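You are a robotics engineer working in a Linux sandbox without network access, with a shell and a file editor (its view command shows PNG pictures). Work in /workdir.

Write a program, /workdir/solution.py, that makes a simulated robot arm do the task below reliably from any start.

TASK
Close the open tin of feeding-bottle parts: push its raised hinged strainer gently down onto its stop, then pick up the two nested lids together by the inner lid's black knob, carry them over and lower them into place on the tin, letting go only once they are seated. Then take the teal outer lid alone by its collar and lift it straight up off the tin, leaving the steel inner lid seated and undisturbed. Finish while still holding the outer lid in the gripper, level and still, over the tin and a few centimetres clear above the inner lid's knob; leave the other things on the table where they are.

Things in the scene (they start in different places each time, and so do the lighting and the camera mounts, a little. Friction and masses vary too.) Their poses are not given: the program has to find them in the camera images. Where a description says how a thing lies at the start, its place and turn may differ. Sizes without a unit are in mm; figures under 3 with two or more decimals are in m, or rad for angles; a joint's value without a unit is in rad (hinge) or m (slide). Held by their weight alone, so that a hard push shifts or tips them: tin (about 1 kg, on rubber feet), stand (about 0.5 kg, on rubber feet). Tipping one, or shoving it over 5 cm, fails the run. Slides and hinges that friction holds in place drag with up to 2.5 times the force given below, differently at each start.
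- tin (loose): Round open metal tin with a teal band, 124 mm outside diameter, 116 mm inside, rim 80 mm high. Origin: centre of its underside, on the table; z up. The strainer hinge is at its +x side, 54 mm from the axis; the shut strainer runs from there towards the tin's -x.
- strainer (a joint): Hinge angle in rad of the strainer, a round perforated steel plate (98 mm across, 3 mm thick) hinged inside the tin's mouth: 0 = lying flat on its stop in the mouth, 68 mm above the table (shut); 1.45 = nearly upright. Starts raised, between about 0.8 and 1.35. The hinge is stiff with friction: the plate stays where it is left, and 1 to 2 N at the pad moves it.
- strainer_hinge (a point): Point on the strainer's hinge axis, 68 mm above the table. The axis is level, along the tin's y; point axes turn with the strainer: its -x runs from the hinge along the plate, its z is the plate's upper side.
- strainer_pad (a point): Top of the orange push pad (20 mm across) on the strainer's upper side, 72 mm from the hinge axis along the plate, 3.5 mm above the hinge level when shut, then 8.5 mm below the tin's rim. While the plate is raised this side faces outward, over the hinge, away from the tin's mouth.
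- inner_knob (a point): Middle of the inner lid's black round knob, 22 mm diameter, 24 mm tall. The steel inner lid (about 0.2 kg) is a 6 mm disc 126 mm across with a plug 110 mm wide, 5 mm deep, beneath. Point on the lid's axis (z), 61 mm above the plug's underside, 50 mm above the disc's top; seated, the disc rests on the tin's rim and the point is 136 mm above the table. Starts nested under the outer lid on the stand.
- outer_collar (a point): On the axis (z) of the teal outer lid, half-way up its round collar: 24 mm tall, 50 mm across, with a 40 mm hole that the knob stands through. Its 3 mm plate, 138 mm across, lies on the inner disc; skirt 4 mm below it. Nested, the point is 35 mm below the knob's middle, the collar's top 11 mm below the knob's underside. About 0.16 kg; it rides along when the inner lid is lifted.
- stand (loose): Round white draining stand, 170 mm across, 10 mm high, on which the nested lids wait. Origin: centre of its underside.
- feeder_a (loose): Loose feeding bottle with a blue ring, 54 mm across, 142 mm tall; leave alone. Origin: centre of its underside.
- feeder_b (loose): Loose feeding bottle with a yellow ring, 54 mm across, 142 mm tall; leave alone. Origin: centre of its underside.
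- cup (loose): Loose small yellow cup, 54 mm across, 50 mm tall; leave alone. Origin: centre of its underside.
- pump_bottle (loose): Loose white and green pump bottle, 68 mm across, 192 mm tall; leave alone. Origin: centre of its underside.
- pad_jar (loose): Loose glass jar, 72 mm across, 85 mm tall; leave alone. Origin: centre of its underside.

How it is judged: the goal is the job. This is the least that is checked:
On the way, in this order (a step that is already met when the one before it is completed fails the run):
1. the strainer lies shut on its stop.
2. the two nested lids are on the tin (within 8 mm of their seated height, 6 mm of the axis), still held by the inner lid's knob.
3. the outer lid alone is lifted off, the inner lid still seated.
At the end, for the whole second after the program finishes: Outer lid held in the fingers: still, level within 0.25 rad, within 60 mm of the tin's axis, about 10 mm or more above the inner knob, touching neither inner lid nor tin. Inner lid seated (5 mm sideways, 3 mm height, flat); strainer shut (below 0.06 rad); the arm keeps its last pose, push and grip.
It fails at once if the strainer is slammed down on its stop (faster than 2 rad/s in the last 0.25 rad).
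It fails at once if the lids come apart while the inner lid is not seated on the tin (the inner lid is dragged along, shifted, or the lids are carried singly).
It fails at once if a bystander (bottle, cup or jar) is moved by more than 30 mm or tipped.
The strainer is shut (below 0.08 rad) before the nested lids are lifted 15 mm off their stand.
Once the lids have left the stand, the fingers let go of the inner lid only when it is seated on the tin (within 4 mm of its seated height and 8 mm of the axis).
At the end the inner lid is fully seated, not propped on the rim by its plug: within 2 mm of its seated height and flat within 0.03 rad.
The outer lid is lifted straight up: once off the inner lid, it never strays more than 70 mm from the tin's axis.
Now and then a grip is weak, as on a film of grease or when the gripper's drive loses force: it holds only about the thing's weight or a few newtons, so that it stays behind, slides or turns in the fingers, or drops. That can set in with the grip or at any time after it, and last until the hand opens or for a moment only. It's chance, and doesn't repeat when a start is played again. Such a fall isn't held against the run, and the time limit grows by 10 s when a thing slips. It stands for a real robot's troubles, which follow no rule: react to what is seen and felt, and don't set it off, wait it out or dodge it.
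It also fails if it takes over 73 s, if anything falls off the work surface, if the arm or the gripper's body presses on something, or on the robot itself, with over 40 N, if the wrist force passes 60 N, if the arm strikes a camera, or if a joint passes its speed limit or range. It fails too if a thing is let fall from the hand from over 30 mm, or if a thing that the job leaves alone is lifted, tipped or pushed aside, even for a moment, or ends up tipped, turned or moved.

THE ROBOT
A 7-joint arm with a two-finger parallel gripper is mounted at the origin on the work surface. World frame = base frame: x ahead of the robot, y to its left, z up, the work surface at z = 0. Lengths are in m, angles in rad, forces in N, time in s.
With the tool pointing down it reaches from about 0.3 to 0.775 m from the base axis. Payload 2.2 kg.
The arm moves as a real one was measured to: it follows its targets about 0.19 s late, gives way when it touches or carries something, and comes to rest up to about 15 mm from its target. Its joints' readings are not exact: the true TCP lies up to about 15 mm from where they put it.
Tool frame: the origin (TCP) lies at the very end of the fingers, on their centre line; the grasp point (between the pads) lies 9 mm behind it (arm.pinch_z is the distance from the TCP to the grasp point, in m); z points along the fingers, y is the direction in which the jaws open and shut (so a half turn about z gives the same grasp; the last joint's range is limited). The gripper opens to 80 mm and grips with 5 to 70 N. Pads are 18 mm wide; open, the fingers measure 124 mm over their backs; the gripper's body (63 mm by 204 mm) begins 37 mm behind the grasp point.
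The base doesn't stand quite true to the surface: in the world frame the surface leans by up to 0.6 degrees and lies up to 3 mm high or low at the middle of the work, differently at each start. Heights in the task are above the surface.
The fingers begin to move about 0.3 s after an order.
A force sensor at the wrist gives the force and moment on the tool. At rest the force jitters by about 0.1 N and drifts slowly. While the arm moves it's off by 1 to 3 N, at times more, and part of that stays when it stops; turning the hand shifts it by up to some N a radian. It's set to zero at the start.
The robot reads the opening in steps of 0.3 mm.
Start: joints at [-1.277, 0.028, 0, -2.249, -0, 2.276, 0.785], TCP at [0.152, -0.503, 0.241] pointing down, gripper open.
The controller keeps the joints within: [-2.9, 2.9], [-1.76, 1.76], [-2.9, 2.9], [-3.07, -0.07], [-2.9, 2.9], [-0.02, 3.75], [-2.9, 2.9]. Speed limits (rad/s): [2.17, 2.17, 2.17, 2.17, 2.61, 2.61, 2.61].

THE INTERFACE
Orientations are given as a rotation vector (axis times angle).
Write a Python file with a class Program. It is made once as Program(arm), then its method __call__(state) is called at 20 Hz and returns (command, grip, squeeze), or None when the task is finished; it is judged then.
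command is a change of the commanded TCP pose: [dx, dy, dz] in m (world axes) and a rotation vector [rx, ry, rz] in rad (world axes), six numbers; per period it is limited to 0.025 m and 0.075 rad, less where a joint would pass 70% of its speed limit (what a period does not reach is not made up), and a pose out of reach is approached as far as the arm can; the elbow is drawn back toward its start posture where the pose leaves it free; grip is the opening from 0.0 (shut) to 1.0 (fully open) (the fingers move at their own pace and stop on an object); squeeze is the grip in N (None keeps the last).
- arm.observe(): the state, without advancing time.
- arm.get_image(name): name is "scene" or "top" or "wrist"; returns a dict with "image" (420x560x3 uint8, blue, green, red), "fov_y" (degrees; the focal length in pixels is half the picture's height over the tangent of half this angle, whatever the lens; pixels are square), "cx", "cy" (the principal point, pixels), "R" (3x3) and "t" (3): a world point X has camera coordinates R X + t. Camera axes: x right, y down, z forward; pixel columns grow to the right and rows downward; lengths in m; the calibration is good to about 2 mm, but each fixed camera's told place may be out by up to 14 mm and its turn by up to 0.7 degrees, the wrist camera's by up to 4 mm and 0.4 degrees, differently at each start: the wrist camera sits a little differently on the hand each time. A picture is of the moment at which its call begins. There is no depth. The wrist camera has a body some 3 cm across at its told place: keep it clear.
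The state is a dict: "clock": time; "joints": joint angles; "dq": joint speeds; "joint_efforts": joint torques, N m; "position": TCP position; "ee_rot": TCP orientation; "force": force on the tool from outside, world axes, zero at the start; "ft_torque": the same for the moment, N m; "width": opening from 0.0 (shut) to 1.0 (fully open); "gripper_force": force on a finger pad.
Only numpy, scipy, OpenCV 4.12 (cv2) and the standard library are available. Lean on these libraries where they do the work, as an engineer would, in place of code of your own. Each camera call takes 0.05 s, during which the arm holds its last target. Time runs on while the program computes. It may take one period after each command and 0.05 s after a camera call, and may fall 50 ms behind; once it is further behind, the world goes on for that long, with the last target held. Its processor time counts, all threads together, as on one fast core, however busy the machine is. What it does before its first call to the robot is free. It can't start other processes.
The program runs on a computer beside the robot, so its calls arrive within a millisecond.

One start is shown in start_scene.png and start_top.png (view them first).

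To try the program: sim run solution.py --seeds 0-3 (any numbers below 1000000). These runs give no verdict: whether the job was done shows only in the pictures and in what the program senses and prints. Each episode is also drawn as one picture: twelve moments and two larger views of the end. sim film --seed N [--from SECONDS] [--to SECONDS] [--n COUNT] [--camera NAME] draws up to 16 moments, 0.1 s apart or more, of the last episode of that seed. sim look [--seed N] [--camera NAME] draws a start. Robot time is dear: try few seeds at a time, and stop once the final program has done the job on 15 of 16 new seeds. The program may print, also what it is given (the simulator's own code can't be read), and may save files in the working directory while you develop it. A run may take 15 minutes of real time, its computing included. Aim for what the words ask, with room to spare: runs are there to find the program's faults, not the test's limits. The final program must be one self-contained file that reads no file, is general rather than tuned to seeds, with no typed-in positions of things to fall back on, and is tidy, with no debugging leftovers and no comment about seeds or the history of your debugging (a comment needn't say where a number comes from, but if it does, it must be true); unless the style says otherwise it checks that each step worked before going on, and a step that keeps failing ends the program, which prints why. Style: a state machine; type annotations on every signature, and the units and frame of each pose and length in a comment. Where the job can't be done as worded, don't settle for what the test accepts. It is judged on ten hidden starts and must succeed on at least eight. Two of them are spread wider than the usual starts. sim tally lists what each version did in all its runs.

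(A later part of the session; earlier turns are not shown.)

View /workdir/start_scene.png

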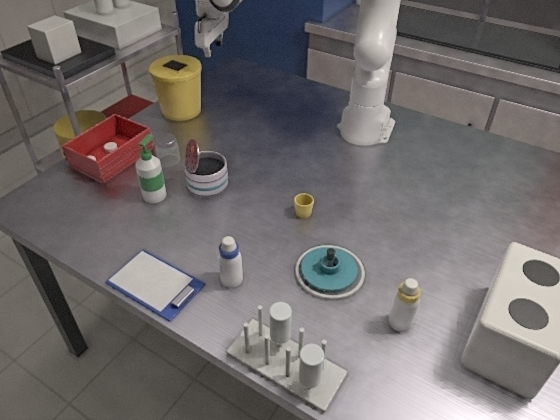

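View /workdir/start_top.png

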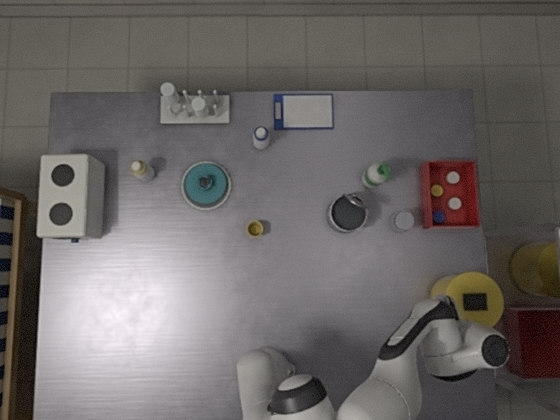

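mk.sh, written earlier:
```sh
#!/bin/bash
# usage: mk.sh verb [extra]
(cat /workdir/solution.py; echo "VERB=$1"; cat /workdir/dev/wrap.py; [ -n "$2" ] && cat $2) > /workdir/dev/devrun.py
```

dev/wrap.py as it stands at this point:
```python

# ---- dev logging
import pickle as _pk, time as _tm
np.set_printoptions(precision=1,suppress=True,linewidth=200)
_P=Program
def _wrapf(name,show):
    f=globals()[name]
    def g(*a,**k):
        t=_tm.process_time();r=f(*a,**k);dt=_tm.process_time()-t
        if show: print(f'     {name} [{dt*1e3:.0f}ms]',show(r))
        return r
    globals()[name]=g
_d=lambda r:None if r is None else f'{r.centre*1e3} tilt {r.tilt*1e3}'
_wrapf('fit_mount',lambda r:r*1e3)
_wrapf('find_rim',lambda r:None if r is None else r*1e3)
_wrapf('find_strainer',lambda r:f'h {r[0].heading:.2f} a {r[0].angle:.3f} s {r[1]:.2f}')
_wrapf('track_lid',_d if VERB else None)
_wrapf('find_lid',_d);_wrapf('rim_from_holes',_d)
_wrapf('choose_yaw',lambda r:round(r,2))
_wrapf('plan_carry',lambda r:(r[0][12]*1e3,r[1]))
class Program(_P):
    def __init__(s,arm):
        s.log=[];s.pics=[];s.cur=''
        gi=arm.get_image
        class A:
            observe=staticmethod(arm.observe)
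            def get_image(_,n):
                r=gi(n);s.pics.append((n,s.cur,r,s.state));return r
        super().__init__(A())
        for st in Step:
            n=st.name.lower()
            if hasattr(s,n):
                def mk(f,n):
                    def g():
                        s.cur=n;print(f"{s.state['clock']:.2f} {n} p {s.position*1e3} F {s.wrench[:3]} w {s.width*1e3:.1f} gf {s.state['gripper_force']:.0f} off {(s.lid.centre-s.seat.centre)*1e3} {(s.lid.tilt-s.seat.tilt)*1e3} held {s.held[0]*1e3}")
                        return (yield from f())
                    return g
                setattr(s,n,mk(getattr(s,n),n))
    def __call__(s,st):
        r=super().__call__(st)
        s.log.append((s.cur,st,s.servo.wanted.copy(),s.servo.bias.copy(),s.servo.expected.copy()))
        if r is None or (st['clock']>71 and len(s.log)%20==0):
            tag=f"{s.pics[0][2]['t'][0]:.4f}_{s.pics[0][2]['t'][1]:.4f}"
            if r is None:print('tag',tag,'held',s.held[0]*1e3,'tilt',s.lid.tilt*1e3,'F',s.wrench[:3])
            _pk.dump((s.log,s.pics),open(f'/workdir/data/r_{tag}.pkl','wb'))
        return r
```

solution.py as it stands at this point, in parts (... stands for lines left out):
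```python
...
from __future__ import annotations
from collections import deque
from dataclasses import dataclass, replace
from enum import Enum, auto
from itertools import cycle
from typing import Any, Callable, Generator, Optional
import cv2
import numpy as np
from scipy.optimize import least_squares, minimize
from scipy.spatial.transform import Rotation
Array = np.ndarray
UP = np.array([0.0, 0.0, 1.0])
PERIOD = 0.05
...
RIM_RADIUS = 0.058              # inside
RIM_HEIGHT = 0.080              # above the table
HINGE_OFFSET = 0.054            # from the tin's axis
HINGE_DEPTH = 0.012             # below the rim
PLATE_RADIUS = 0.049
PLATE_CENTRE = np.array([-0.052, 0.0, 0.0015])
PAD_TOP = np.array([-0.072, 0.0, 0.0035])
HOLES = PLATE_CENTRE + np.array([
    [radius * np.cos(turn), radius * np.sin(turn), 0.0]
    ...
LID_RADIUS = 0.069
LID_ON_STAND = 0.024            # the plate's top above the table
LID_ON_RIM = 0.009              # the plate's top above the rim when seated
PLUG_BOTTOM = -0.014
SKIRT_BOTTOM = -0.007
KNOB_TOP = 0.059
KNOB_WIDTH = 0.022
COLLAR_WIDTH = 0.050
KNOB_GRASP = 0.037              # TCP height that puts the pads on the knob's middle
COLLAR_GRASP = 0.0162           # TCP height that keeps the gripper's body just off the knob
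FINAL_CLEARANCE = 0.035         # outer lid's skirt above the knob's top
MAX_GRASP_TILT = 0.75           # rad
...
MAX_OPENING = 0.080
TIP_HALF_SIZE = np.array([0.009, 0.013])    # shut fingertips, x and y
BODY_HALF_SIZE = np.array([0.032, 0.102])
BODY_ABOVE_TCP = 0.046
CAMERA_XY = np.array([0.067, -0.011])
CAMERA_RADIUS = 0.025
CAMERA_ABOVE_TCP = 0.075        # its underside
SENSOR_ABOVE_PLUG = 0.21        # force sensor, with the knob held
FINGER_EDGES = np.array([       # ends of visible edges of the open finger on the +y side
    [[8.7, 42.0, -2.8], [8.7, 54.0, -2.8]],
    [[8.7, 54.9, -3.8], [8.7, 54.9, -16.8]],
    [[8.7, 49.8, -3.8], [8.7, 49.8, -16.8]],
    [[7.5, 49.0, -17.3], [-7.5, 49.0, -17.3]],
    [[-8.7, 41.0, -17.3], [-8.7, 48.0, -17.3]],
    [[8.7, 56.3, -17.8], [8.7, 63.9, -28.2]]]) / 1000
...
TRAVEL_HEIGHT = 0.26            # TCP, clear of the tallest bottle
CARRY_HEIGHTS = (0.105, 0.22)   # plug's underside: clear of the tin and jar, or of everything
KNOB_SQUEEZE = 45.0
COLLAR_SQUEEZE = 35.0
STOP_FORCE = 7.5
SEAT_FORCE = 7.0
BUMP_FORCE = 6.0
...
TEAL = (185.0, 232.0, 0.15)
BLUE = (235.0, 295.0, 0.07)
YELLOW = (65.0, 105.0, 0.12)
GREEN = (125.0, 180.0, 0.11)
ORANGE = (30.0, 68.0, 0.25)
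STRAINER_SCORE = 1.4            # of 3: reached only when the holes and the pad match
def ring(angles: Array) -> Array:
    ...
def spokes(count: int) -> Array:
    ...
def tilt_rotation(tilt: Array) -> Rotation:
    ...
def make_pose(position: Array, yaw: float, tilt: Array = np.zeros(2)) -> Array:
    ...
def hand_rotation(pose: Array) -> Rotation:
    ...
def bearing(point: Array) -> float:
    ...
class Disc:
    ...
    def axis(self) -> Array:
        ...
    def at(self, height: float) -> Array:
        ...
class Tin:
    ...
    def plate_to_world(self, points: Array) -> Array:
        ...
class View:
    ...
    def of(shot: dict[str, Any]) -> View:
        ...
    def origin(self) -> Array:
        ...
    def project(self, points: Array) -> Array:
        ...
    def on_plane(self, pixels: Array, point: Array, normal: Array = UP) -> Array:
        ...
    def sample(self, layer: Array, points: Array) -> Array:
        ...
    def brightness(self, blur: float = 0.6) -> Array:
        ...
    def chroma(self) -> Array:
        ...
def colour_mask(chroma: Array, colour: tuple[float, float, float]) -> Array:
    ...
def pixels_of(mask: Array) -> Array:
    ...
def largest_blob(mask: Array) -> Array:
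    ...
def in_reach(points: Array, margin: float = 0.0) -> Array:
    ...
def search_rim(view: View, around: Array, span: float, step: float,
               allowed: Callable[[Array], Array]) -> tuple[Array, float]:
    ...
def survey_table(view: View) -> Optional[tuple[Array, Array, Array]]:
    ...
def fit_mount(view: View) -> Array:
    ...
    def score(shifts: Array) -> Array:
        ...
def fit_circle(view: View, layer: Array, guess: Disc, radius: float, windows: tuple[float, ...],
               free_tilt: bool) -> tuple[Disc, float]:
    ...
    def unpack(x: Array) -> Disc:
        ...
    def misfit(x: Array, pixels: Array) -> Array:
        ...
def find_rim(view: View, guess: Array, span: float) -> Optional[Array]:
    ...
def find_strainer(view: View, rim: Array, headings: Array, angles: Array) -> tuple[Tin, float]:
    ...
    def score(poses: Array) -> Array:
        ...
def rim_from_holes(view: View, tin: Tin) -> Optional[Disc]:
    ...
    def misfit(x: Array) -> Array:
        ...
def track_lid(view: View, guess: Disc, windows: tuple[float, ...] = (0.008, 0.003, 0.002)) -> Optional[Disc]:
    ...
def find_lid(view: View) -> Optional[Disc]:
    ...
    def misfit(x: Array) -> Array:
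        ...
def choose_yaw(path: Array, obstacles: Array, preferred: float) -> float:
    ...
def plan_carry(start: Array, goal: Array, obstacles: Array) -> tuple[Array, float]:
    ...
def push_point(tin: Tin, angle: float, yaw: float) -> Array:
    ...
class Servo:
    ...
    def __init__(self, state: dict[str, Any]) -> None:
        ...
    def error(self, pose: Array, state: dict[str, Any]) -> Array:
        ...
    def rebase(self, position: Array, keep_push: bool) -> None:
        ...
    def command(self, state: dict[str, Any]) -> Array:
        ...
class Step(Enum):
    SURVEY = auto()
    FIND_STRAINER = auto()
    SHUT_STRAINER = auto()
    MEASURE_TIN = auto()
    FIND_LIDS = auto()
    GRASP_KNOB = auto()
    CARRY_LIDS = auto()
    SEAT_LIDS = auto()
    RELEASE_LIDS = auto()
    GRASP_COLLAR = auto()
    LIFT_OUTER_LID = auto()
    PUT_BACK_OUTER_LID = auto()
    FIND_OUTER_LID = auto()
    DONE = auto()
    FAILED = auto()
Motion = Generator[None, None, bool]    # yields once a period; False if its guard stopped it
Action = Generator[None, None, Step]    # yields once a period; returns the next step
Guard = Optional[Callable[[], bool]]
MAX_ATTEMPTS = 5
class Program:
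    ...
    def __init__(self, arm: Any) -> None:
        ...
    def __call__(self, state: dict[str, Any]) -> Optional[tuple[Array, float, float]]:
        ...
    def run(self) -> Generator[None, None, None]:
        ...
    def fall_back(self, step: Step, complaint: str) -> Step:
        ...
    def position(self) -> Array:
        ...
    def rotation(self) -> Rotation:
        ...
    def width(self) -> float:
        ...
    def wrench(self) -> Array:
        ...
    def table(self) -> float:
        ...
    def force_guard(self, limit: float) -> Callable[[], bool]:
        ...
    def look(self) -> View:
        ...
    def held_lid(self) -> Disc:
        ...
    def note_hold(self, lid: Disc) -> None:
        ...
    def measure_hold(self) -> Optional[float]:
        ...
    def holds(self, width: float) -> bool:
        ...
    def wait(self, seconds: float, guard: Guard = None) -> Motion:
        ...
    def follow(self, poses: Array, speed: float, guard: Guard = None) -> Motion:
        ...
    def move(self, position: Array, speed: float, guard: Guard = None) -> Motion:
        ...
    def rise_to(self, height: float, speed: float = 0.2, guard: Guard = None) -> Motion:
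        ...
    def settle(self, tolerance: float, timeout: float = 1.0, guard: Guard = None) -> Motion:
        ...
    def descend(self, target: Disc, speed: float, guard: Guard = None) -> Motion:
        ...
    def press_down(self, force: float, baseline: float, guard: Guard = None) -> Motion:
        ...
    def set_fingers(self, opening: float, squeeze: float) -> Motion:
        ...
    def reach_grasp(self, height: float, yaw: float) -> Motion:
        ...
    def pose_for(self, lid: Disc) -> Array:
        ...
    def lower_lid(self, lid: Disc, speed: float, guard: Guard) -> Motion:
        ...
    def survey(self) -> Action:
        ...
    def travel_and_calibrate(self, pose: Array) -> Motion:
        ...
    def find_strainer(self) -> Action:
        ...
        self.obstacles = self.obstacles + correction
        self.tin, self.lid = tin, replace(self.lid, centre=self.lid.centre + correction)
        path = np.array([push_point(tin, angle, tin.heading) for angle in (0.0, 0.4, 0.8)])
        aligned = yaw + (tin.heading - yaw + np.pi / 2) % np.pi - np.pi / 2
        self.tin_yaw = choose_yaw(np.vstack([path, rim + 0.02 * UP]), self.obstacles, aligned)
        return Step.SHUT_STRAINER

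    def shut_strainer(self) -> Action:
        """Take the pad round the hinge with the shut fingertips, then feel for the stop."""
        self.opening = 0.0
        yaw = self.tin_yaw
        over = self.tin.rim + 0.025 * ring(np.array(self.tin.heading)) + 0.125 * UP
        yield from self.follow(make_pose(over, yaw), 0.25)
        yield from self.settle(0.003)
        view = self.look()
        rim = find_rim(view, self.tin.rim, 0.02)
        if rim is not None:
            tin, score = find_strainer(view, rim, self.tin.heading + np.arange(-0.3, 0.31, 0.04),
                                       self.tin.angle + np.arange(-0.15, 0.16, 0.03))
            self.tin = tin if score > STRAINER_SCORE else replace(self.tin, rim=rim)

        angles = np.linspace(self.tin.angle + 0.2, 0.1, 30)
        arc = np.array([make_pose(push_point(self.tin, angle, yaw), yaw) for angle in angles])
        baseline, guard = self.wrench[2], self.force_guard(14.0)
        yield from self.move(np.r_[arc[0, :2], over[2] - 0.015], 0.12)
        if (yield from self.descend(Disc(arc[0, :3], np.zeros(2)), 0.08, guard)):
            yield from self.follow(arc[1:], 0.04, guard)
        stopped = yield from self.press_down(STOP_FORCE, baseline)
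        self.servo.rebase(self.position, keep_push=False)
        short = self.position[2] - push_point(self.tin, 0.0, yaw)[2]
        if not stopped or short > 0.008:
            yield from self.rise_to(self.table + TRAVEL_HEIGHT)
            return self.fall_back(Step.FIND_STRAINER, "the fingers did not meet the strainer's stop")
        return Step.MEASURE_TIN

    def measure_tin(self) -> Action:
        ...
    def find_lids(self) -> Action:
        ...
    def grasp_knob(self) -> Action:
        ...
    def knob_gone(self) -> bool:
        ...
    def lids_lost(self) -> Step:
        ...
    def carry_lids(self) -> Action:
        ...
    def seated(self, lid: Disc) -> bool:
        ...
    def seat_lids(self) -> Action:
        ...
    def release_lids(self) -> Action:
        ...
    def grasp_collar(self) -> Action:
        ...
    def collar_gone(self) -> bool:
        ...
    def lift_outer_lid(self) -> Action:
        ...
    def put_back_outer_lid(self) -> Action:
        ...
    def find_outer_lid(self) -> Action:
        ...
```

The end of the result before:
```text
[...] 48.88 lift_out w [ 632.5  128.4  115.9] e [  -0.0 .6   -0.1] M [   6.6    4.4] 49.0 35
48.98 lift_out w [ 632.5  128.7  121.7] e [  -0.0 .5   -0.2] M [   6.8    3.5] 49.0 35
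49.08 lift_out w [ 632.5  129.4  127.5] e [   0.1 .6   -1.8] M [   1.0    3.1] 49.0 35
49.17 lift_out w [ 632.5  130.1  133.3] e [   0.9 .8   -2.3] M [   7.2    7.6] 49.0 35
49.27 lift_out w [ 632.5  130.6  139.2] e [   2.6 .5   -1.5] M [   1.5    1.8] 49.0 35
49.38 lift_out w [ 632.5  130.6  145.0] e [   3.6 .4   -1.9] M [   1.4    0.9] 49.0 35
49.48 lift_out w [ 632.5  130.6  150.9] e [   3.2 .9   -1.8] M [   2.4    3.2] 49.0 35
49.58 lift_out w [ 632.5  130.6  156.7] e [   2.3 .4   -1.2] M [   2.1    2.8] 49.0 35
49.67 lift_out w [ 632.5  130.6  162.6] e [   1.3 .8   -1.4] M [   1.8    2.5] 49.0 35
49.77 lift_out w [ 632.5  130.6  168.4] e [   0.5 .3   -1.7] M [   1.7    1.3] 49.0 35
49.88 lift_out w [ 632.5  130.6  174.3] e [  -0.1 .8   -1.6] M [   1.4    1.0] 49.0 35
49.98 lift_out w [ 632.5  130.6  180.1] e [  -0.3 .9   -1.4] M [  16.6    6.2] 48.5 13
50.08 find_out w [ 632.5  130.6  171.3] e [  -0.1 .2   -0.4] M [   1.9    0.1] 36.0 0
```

```bash
cd /workdir; python3 - <<'E'
w=open('dev/wrap.py').read()
w=w.replace("        r=super().__call__(st)\n","        if not s.log: s.first=s.arm.get_image('scene');s.pics.pop()\n        r=super().__call__(st)\n        if r is None:\n            s.arm.get_image('top');s.arm.get_image('scene');s.pics.append(('scene0','',s.first,st))\n")
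open('dev/wrap.py','w').write(w)
E
cat > dev/diff.py <<'E'
import sys,pickle,cv2,numpy as np
rows=[]
for tag in sys.argv[1:]:
    log,pics=pickle.load(open(f'data/r_{tag}.pkl','rb'));o=[]
    for a,b,sl in((pics[0],pics[-3],np.s_[80:300,90:470]),(pics[-1],pics[-2],np.s_[110:350,90:470])):
        A,B=[cv2.cvtColor(x[2]['image'],cv2.COLOR_BGR2GRAY).astype(float) for x in(a,b)];B*=np.median(A/(B+1e-3))
        o.append(cv2.resize(np.clip(np.dstack([A,A,B])*1.2,0,255).astype(np.uint8)[sl],(480,290),interpolation=cv2.INTER_CUBIC))
    rows.append(np.hstack(o))
    P=[l for l in log if l[0]=='shut_strainer'];F=np.array([l[1]['force'] for l in P]);z=np.array([l[1]['position'][2] for l in P]);F-=F[30]
    m=z>.11;k=np.linalg.norm(F[m,:2],axis=1).argmax();print(tag,'push peak',F[m][k].round(1),z[m][k].round(3),'max down speed near stop',(-np.diff(z)[z[1:]<z[-1]+.02]).max().round(4)*20)
if len(rows)%2:rows.append(rows[0]*0)
cv2.imwrite('m.png',np.vstack([np.hstack(rows[i:i+2]) for i in range(0,len(rows),2)]))
E
dev/mk.sh 0; for s in 13 16 21 29; do sim run dev/devrun.py --seeds $s; done > out.txt; grep -v -e find_rim -e find_lid\  -e plan_ out.txt | cut -c1-170; python3 dev/diff.py $(grep -o 'tag [^ ]*' out.txt | cut -c5-)
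```

View /workdir/m.png

```text
seed 13: ran (41.5 s, 0.05 s of it while the program computed)
  peaks (forces smoothed over 0.04 s; joint_speed as a share of its limit): {'wrist_N': 9.54, 'joint_speed': 0.3}
  printed:
    0.00 survey p [ 152.2 -502.9  242. ] F [0. 0. 0.] w 80.0 gf 0 off [0. 0. 0.] [0. 0.] held [0. 0. 0.]
    0.30 find_strainer p [ 152.1 -502.9  242. ] F [ 0.   0.1 -0. ] w 80.0 gf 0 off [577.9 320.7  24. ] [0. 0.] held [0. 0. 0.]
         fit_mount [95ms] [-0.2 -3.4  2.8]
         find_strainer [68ms] h -0.55 a 1.038 s 2.72
         choose_yaw [36ms] -0.54
    3.30 shut_strainer p [ 556.4 -138.3  259. ] F [ 0.3 -0.4  0.3] w 80.0 gf 0 off [564.4 292.7  29.3] [0. 0.] held [0. 0. 0.]
         find_strainer [24ms] h -0.53 a 1.037 s 2.78
    11.10 measure_tin p [ 510.7 -151.1   75.3] F [-2.6 -0.2  7.6] w 0.5 gf 4 off [564.4 292.7  29.3] [0. 0.] held [0. 0. 0.]
         find_strainer [30ms] h -0.56 a -0.001 s 2.88
         rim_from_holes [19ms] [ 521.5 -152.3   83.5] tilt [-25.8   0.6]
    14.05 find_lids p [ 523.3 -158.   132.2] F [ 0.2 -0.2  0.1] w 80.0 gf 0 off [ 42.9 444.8 -63.2] [25.8 -0.6] held [0. 0. 0.]
         choose_yaw [5ms] 1.63
    17.40 grasp_knob p [562.  296.7 233.3] F [ 1.3  0.1 -0.1] w 80.0 gf 0 off [ 50.9 452.1 -64.9] [ 17.9 -24.9] held [0. 0. 0.]
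         choose_yaw [9ms] 1.68
    21.90 carry_lids p [569.  304.9  65.1] F [ 0.8 -0.3  1.6] w 20.9 gf 45 off [ 47.7 457.8 -63.5] [ 14.5 -20.4] held [ 1.3 -0.3 36. ]
    26.70 seat_lids p [ 512.1 -154.2  277.9] F [ 0.1 -1.  -3.7] w 20.9 gf 45 off [ 49.5 457.9 141.4] [ 18.7 -32.1] held [ 1.2 -0.1 36.1]
    34.05 release_lids p [ 522.1 -150.6  128.6] F [-0.8  0.2  3.9] w 20.9 gf 45 off [ 1.4  0.  -0.2] [4.9 4.4] held [ 0.4  0.2 36.2]
    35.30 grasp_collar p [ 522.8 -149.4  128.6] F [ 0.4 -0.  -0.2] w 80.0 gf 0 off [0. 0. 0.] [0. 0.] held [ 0.4  0.2 36.2]
    37.30 lift_outer_lid p [ 523.3 -151.9  109. ] F [ 0.3 -0.2 -0.1] w 48.5 gf 35 off [-0.2  0.2  0.1] [-3.4 -1.5] held [-0.1 -0.2 16.4]
    Done.
    tag 0.0131_0.5624 held [-0.1 -0.1 16.5] tilt [-17.9   1.2] F [ 0.2 -0.3 -1.9]
seed 13 drawn, picture: /workdir/pics/film_16_13.png
1 run
seed 16: ran (38.77 s, 0.12 s of it while the program computed)
  peaks (forces smoothed over 0.04 s; joint_speed as a share of its limit): {'wrist_N': 9.74, 'joint_speed': 0.48}
  printed:
    0.00 survey p [ 152.2 -502.9  242. ] F [0. 0. 0.] w 80.0 gf 0 off [0. 0. 0.] [0. 0.] held [0. 0. 0.]
    0.30 find_strainer p [ 152.2 -502.9  242. ] F [ 0.1 -0.1 -0. ] w 80.0 gf 0 off [397.7 237.   24. ] [0. 0.] held [0. 0. 0.]
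         fit_mount [80ms] [ 1.4 -0.8  3.2]
         find_strainer [104ms] h -0.34 a 1.156 s 2.40
         choose_yaw [36ms] -2.25
    2.80 shut_strainer p [ 508.  -392.4  260. ] F [ 0.3 -0.2 -0.1] w 80.0 gf 0 off [402.4 237.8  32.4] [0. 0.] held [0. 0. 0.]
         find_strainer [20ms] h -0.33 a 1.142 s 1.84
    11.17 measure_tin p [ 489.4 -370.2   80.3] F [-4.1  1.9  7.9] w 0.5 gf 4 off [402.4 237.8  32.4] [0. 0.] held [0. 0. 0.]
         find_strainer [16ms] h -0.35 a -0.010 s 2.80
         rim_from_holes [4ms] [ 502.5 -369.9   88.4] tilt [-27.5   7.6]
    14.12 find_lids p [ 500.9 -374.3  136. ] F [-0.5 -0.  -0. ] w 80.0 gf 0 off [-100.2  607.5  -65. ] [27.5 -7.6] held [0. 0. 0.]
         choose_yaw [6ms] -1.07
    17.57 grasp_knob p [393.1 239.7 239.4] F [0.2 0.2 0.1] w 80.0 gf 0 off [-85.1 612.4 -68.9] [ 16.7 -25.1] held [0. 0. 0.]
         choose_yaw [4ms] -1.07
    21.92 carry_lids p [415.4 248.3  65. ] F [-0.7 -0.7  2.3] w 20.9 gf 45 off [-87.  618.3 -68.9] [ 21.5 -17.1] held [-0.8 -0.2 36.4]
    26.97 seat_lids p [ 498.1 -375.3  161.1] F [-0.3 -0.4 -4.7] w 20.9 gf 45 off [-83.4 619.5  22.5] [ 25.4 -26.7] held [-0.8 -0.2 36.5]
    30.92 release_lids p [ 502.9 -369.6  134.1] F [-2.1  0.7  2.5] w 20.9 gf 45 off [ 0.7 -0.4  0.2] [ 2.3 -2.2] held [-0.9 -0.1 36.5]
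    32.17 grasp_collar p [ 504.3 -367.8  133.7] F [-0.4 -0.   0.3] w 80.0 gf 0 off [0. 0. 0.] [0. 0.] held [-0.9 -0.1 36.5]
    34.57 lift_outer_lid p [ 504.  -370.1  113.3] F [-1.2  0.4  0.5] w 49.0 gf 35 off [0.9 0.  0.1] [1.  1.4] held [-0.6 -0.2 15.7]
    Done.
    tag -0.0081_0.5591 held [-0.5 -0.2 15.7] tilt [-27.5   4.2] F [-0.7  0.3 -2. ]
seed 16 drawn, picture: /workdir/pics/film_17_16.png
1 run
seed 21: ran (38.27 s, 0.12 s of it while the program computed)
  peaks (forces smoothed over 0.04 s; joint_speed as a share of its limit): {'wrist_N': 9.21, 'joint_speed': 0.43}
  printed:
    0.00 survey p [ 152.1 -502.9  242. ] F [0. 0. 0.] w 80.0 gf 0 off [0. 0. 0.] [0. 0.] held [0. 0. 0.]
    0.30 find_strainer p [ 152.1 -502.9  242. ] F [-0.1  0.   0. ] w 80.0 gf 0 off [658.1 -85.6  24. ] [0. 0.] held [0. 0. 0.]
         fit_mount [48ms] [-1.6 -1.4  1.8]
         find_strainer [40ms] h -0.99 a 0.892 s 2.32
         choose_yaw [28ms] 0.91
    4.80 shut_strainer p [568.9 321.4 258.3] F [-0.4  0.4 -0.2] w 80.0 gf 0 off [ 652.3 -113.    29.3] [0. 0.] held [0. 0. 0.]
         find_strainer [16ms] h -0.98 a 0.881 s 2.50
    11.92 measure_tin p [533.8 292.3  76.2] F [-2.5 -1.6  7.8] w 0.5 gf 4 off [ 652.3 -113.    29.3] [0. 0.] held [0. 0. 0.]
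         find_strainer [12ms] h -1.01 a -0.010 s 2.89
         rim_from_holes [8ms] [536.9 287.8  84.7] tilt [-21.5 -12.6]
    14.87 find_lids p [539.7 284.5 131.7] F [-0.4  0.1  0.2] w 80.0 gf 0 off [ 115.5 -401.   -64.4] [21.5 12.6] held [0. 0. 0.]
         choose_yaw [6ms] 0.38
    17.72 grasp_knob p [ 648.6 -116.4  235.3] F [-0.  -0.1  0. ] w 80.0 gf 0 off [ 108.2 -401.5  -64.6] [-13.7  13.2] held [0. 0. 0.]
         choose_yaw [8ms] 0.28
    22.27 carry_lids p [ 646.5 -106.4   66.2] F [-0.4  0.3  0.6] w 20.6 gf 45 off [ 109.7 -395.5  -63.7] [-12.8  13.6] held [-0.  -0.2 36.3]
    26.17 seat_lids p [528.  291.1 163.2] F [-0.5  0.5 -3.4] w 20.6 gf 45 off [ 115.5 -396.3   25.6] [-15.1  -4. ] held [-0.  -0.1 36.3]
    30.42 release_lids p [537.6 289.4 129.8] F [-1.4 -0.6  3.9] w 20.6 gf 45 off [ 1.2  0.6 -0.1] [-1.4 -3.2] held [-0.3 -0.1 36.3]
    31.67 grasp_collar p [539.3 287.1 129.9] F [-0.3 -0.2 -0. ] w 80.0 gf 0 off [0. 0. 0.] [0. 0.] held [-0.3 -0.1 36.3]
    34.07 lift_outer_lid p [538.9 288.5 109.5] F [-0.6  0.   0.2] w 49.0 gf 35 off [ 0.3 -0.   0.1] [-0.5 -1.8] held [-0.1 -0.1 15.7]
    Done.
    tag -0.0323_0.5583 held [-0.1 -0.1 15.7] tilt [-20.  -16.3] F [-0.2 -0.1 -1.4]
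seed 21 drawn, picture: /workdir/pics/film_18_21.png
1 run
seed 29: ran (37.97 s, 0.17 s of it while the program computed)
  peaks (forces smoothed over 0.04 s; joint_speed as a share of its limit): {'wrist_N': 9.69, 'joint_speed': 0.49}
  printed:
    0.00 survey p [ 152.2 -502.9  242. ] F [0. 0. 0.] w 80.0 gf 0 off [0. 0. 0.] [0. 0.] held [0. 0. 0.]
    0.32 find_strainer p [ 152.2 -502.9  242. ] F [ 0.  -0.2 -0.1] w 80.0 gf 0 off [481.2 134.   24. ] [0. 0.] held [0. 0. 0.]
         fit_mount [52ms] [ 2.2 -1.8  2.6]
         find_strainer [56ms] h -0.55 a 1.223 s 2.41
         choose_yaw [24ms] 2.06
    3.17 shut_strainer p [ 574.3 -256.1  259.7] F [-0.9  0.4 -0.1] w 80.0 gf 0 off [480.7 116.6  31.6] [0. 0.] held [0. 0. 0.]
         find_strainer [11ms] h -0.53 a 1.222 s 0.63
    12.32 measure_tin p [ 544.1 -253.6   79. ] F [-5.7 -0.2  7.6] w 0.5 gf 4 off [480.7 116.6  31.6] [0. 0.] held [0. 0. 0.]
         find_strainer [16ms] h -0.57 a -0.004 s 2.90
         rim_from_holes [12ms] [ 556.5 -255.7   87.5] tilt [-34.4   0.5]
    15.27 find_lids p [ 555.  -260.3  135.3] F [-1.4 -1.6 -0. ] w 80.0 gf 0 off [-75.8 372.  -64.9] [34.4 -0.5] held [0. 0. 0.]
         choose_yaw [4ms] 2.04
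    18.02 grasp_knob p [479.9 119.7 238.6] F [-1.4 -1.2 -0.1] w 80.0 gf 0 off [-63.5 382.  -71. ] [  4.  -28.4] held [0. 0. 0.]
         choose_yaw [8ms] 2.05
    22.22 carry_lids p [491.5 133.3  63.3] F [-2.3 -1.8  1.6] w 20.9 gf 45 off [-65.3 389.1 -70. ] [  7.9 -17.4] held [ 1.5 -0.4 36.8]
    26.02 seat_lids p [ 551.4 -259.4  164.3] F [-1.7 -2.2 -4.1] w 20.9 gf 45 off [-59.6 390.   24.1] [  9.1 -29.7] held [ 1.4 -0.4 36.8]
    30.02 release_lids p [ 558.3 -255.8  133.5] F [-2.6 -1.   3.1] w 20.9 gf 45 off [ 0.9 -0.6  0.1] [-4.4 -3.3] held [ 1.5 -0.5 36.8]
    31.27 grasp_collar p [ 559.4 -253.9  133.4] F [-1.5 -1.7  0.1] w 80.0 gf 0 off [0. 0. 0.] [0. 0.] held [ 1.5 -0.5 36.8]
    33.77 lift_outer_lid p [ 557.7 -256.2  112.4] F [-1.2 -1.5 -0. ] w 48.0 gf 35 off [-0.7  0.3  0.1] [0.7 0.2] held [ 1.2 -0.1 15.5]
    Done.
    tag -0.0053_0.5688 held [ 1.2 -0.1 15.5] tilt [-40.4  -2.8] F [-1.6 -1.6 -1.6]
seed 29 drawn, picture: /workdir/pics/film_19_29.png
1 run
0.0131_0.5624 push peak [1.6 0.5 1.3] 0.12 max down speed near stop 0.033999999999999996
-0.0081_0.5591 push peak [1.8 0.8 0.7] 0.11 max down speed near stop 0.028
-0.0323_0.5583 push peak [0.7 1.5 0.8] 0.235 max down speed near stop 0.033999999999999996
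-0.0053_0.5688 push peak [ 2.3 -1.5  1.5] 0.144 max down speed near stop 0.028
```

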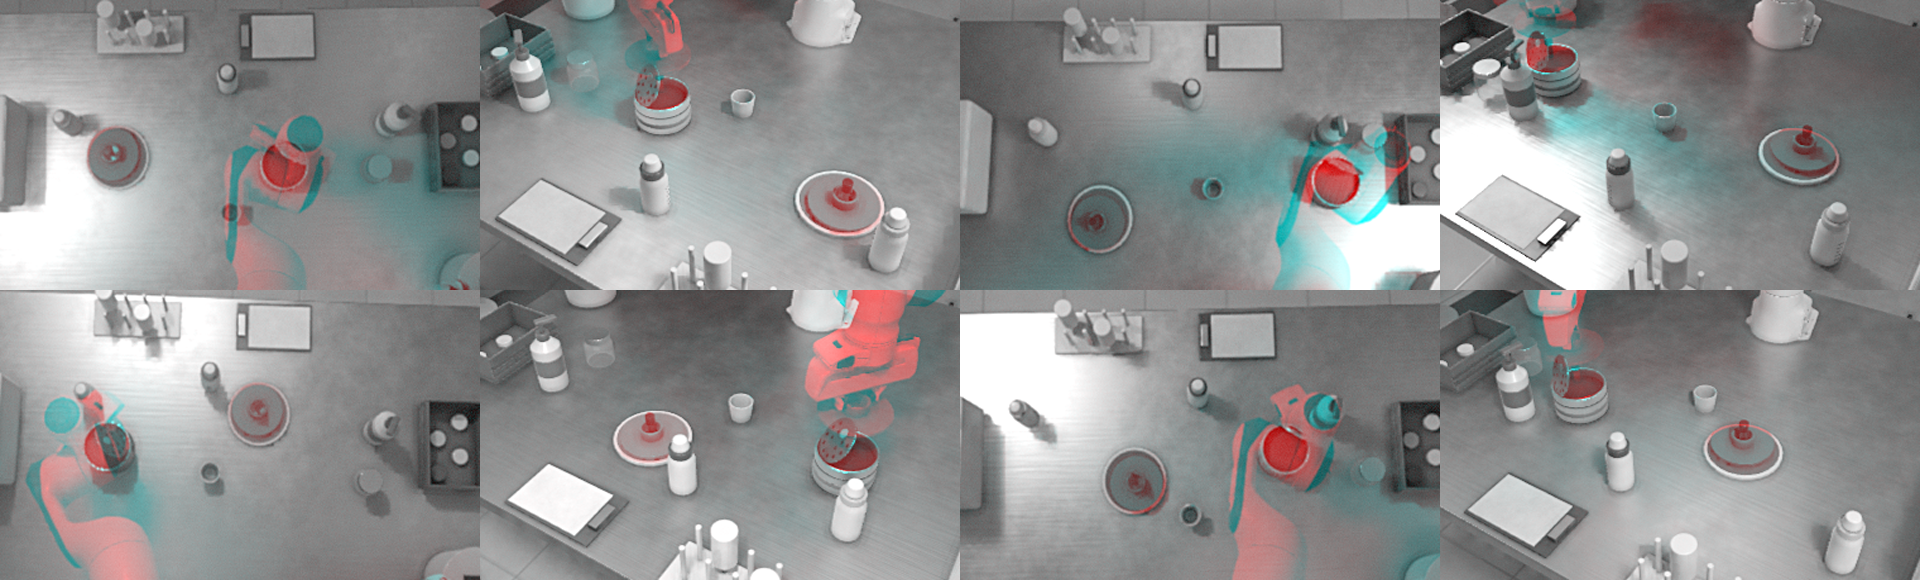

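```bash
cd /workdir; cat > dev/ob.py <<'E'
import sys,pickle;sys.path.insert(0,'.')
from solution import *
o=[]
for tag in sys.argv[1:]:
    log,pics=pickle.load(open(f'data/r_{tag}.pkl','rb'));v=View.of(pics[0][2]);v=replace(v,image=np.mean([p[2]['image'] for p in pics[:3]],0))
    rim,lid,ob=survey_table(v);im=cv2.resize(v.image.astype(np.uint8),None,fx=4,fy=4,interpolation=cv2.INTER_CUBIC)
    for p in ob:
        z={48:.04,144:.112,192:.15}[round(p[2]*1e3)];cv2.circle(im,tuple(np.int32(4*v.project(np.r_[p[:2],z])+1.5)),2,{.04:(0,255,255),.112:(255,0,255),.15:(0,255,0)}[z],-1)
    o.append(im[440:1040,400:1850])
cv2.imwrite('m.png',np.vstack(o))
E
python3 dev/ob.py 0.0131_0.5624 -0.0081_0.5591; sim film --seed 16 --from 7 --to 12 --n 8 --camera scene
```

View /workdir/m.png

```text
picture: /workdir/pics/part_0_16.png
```

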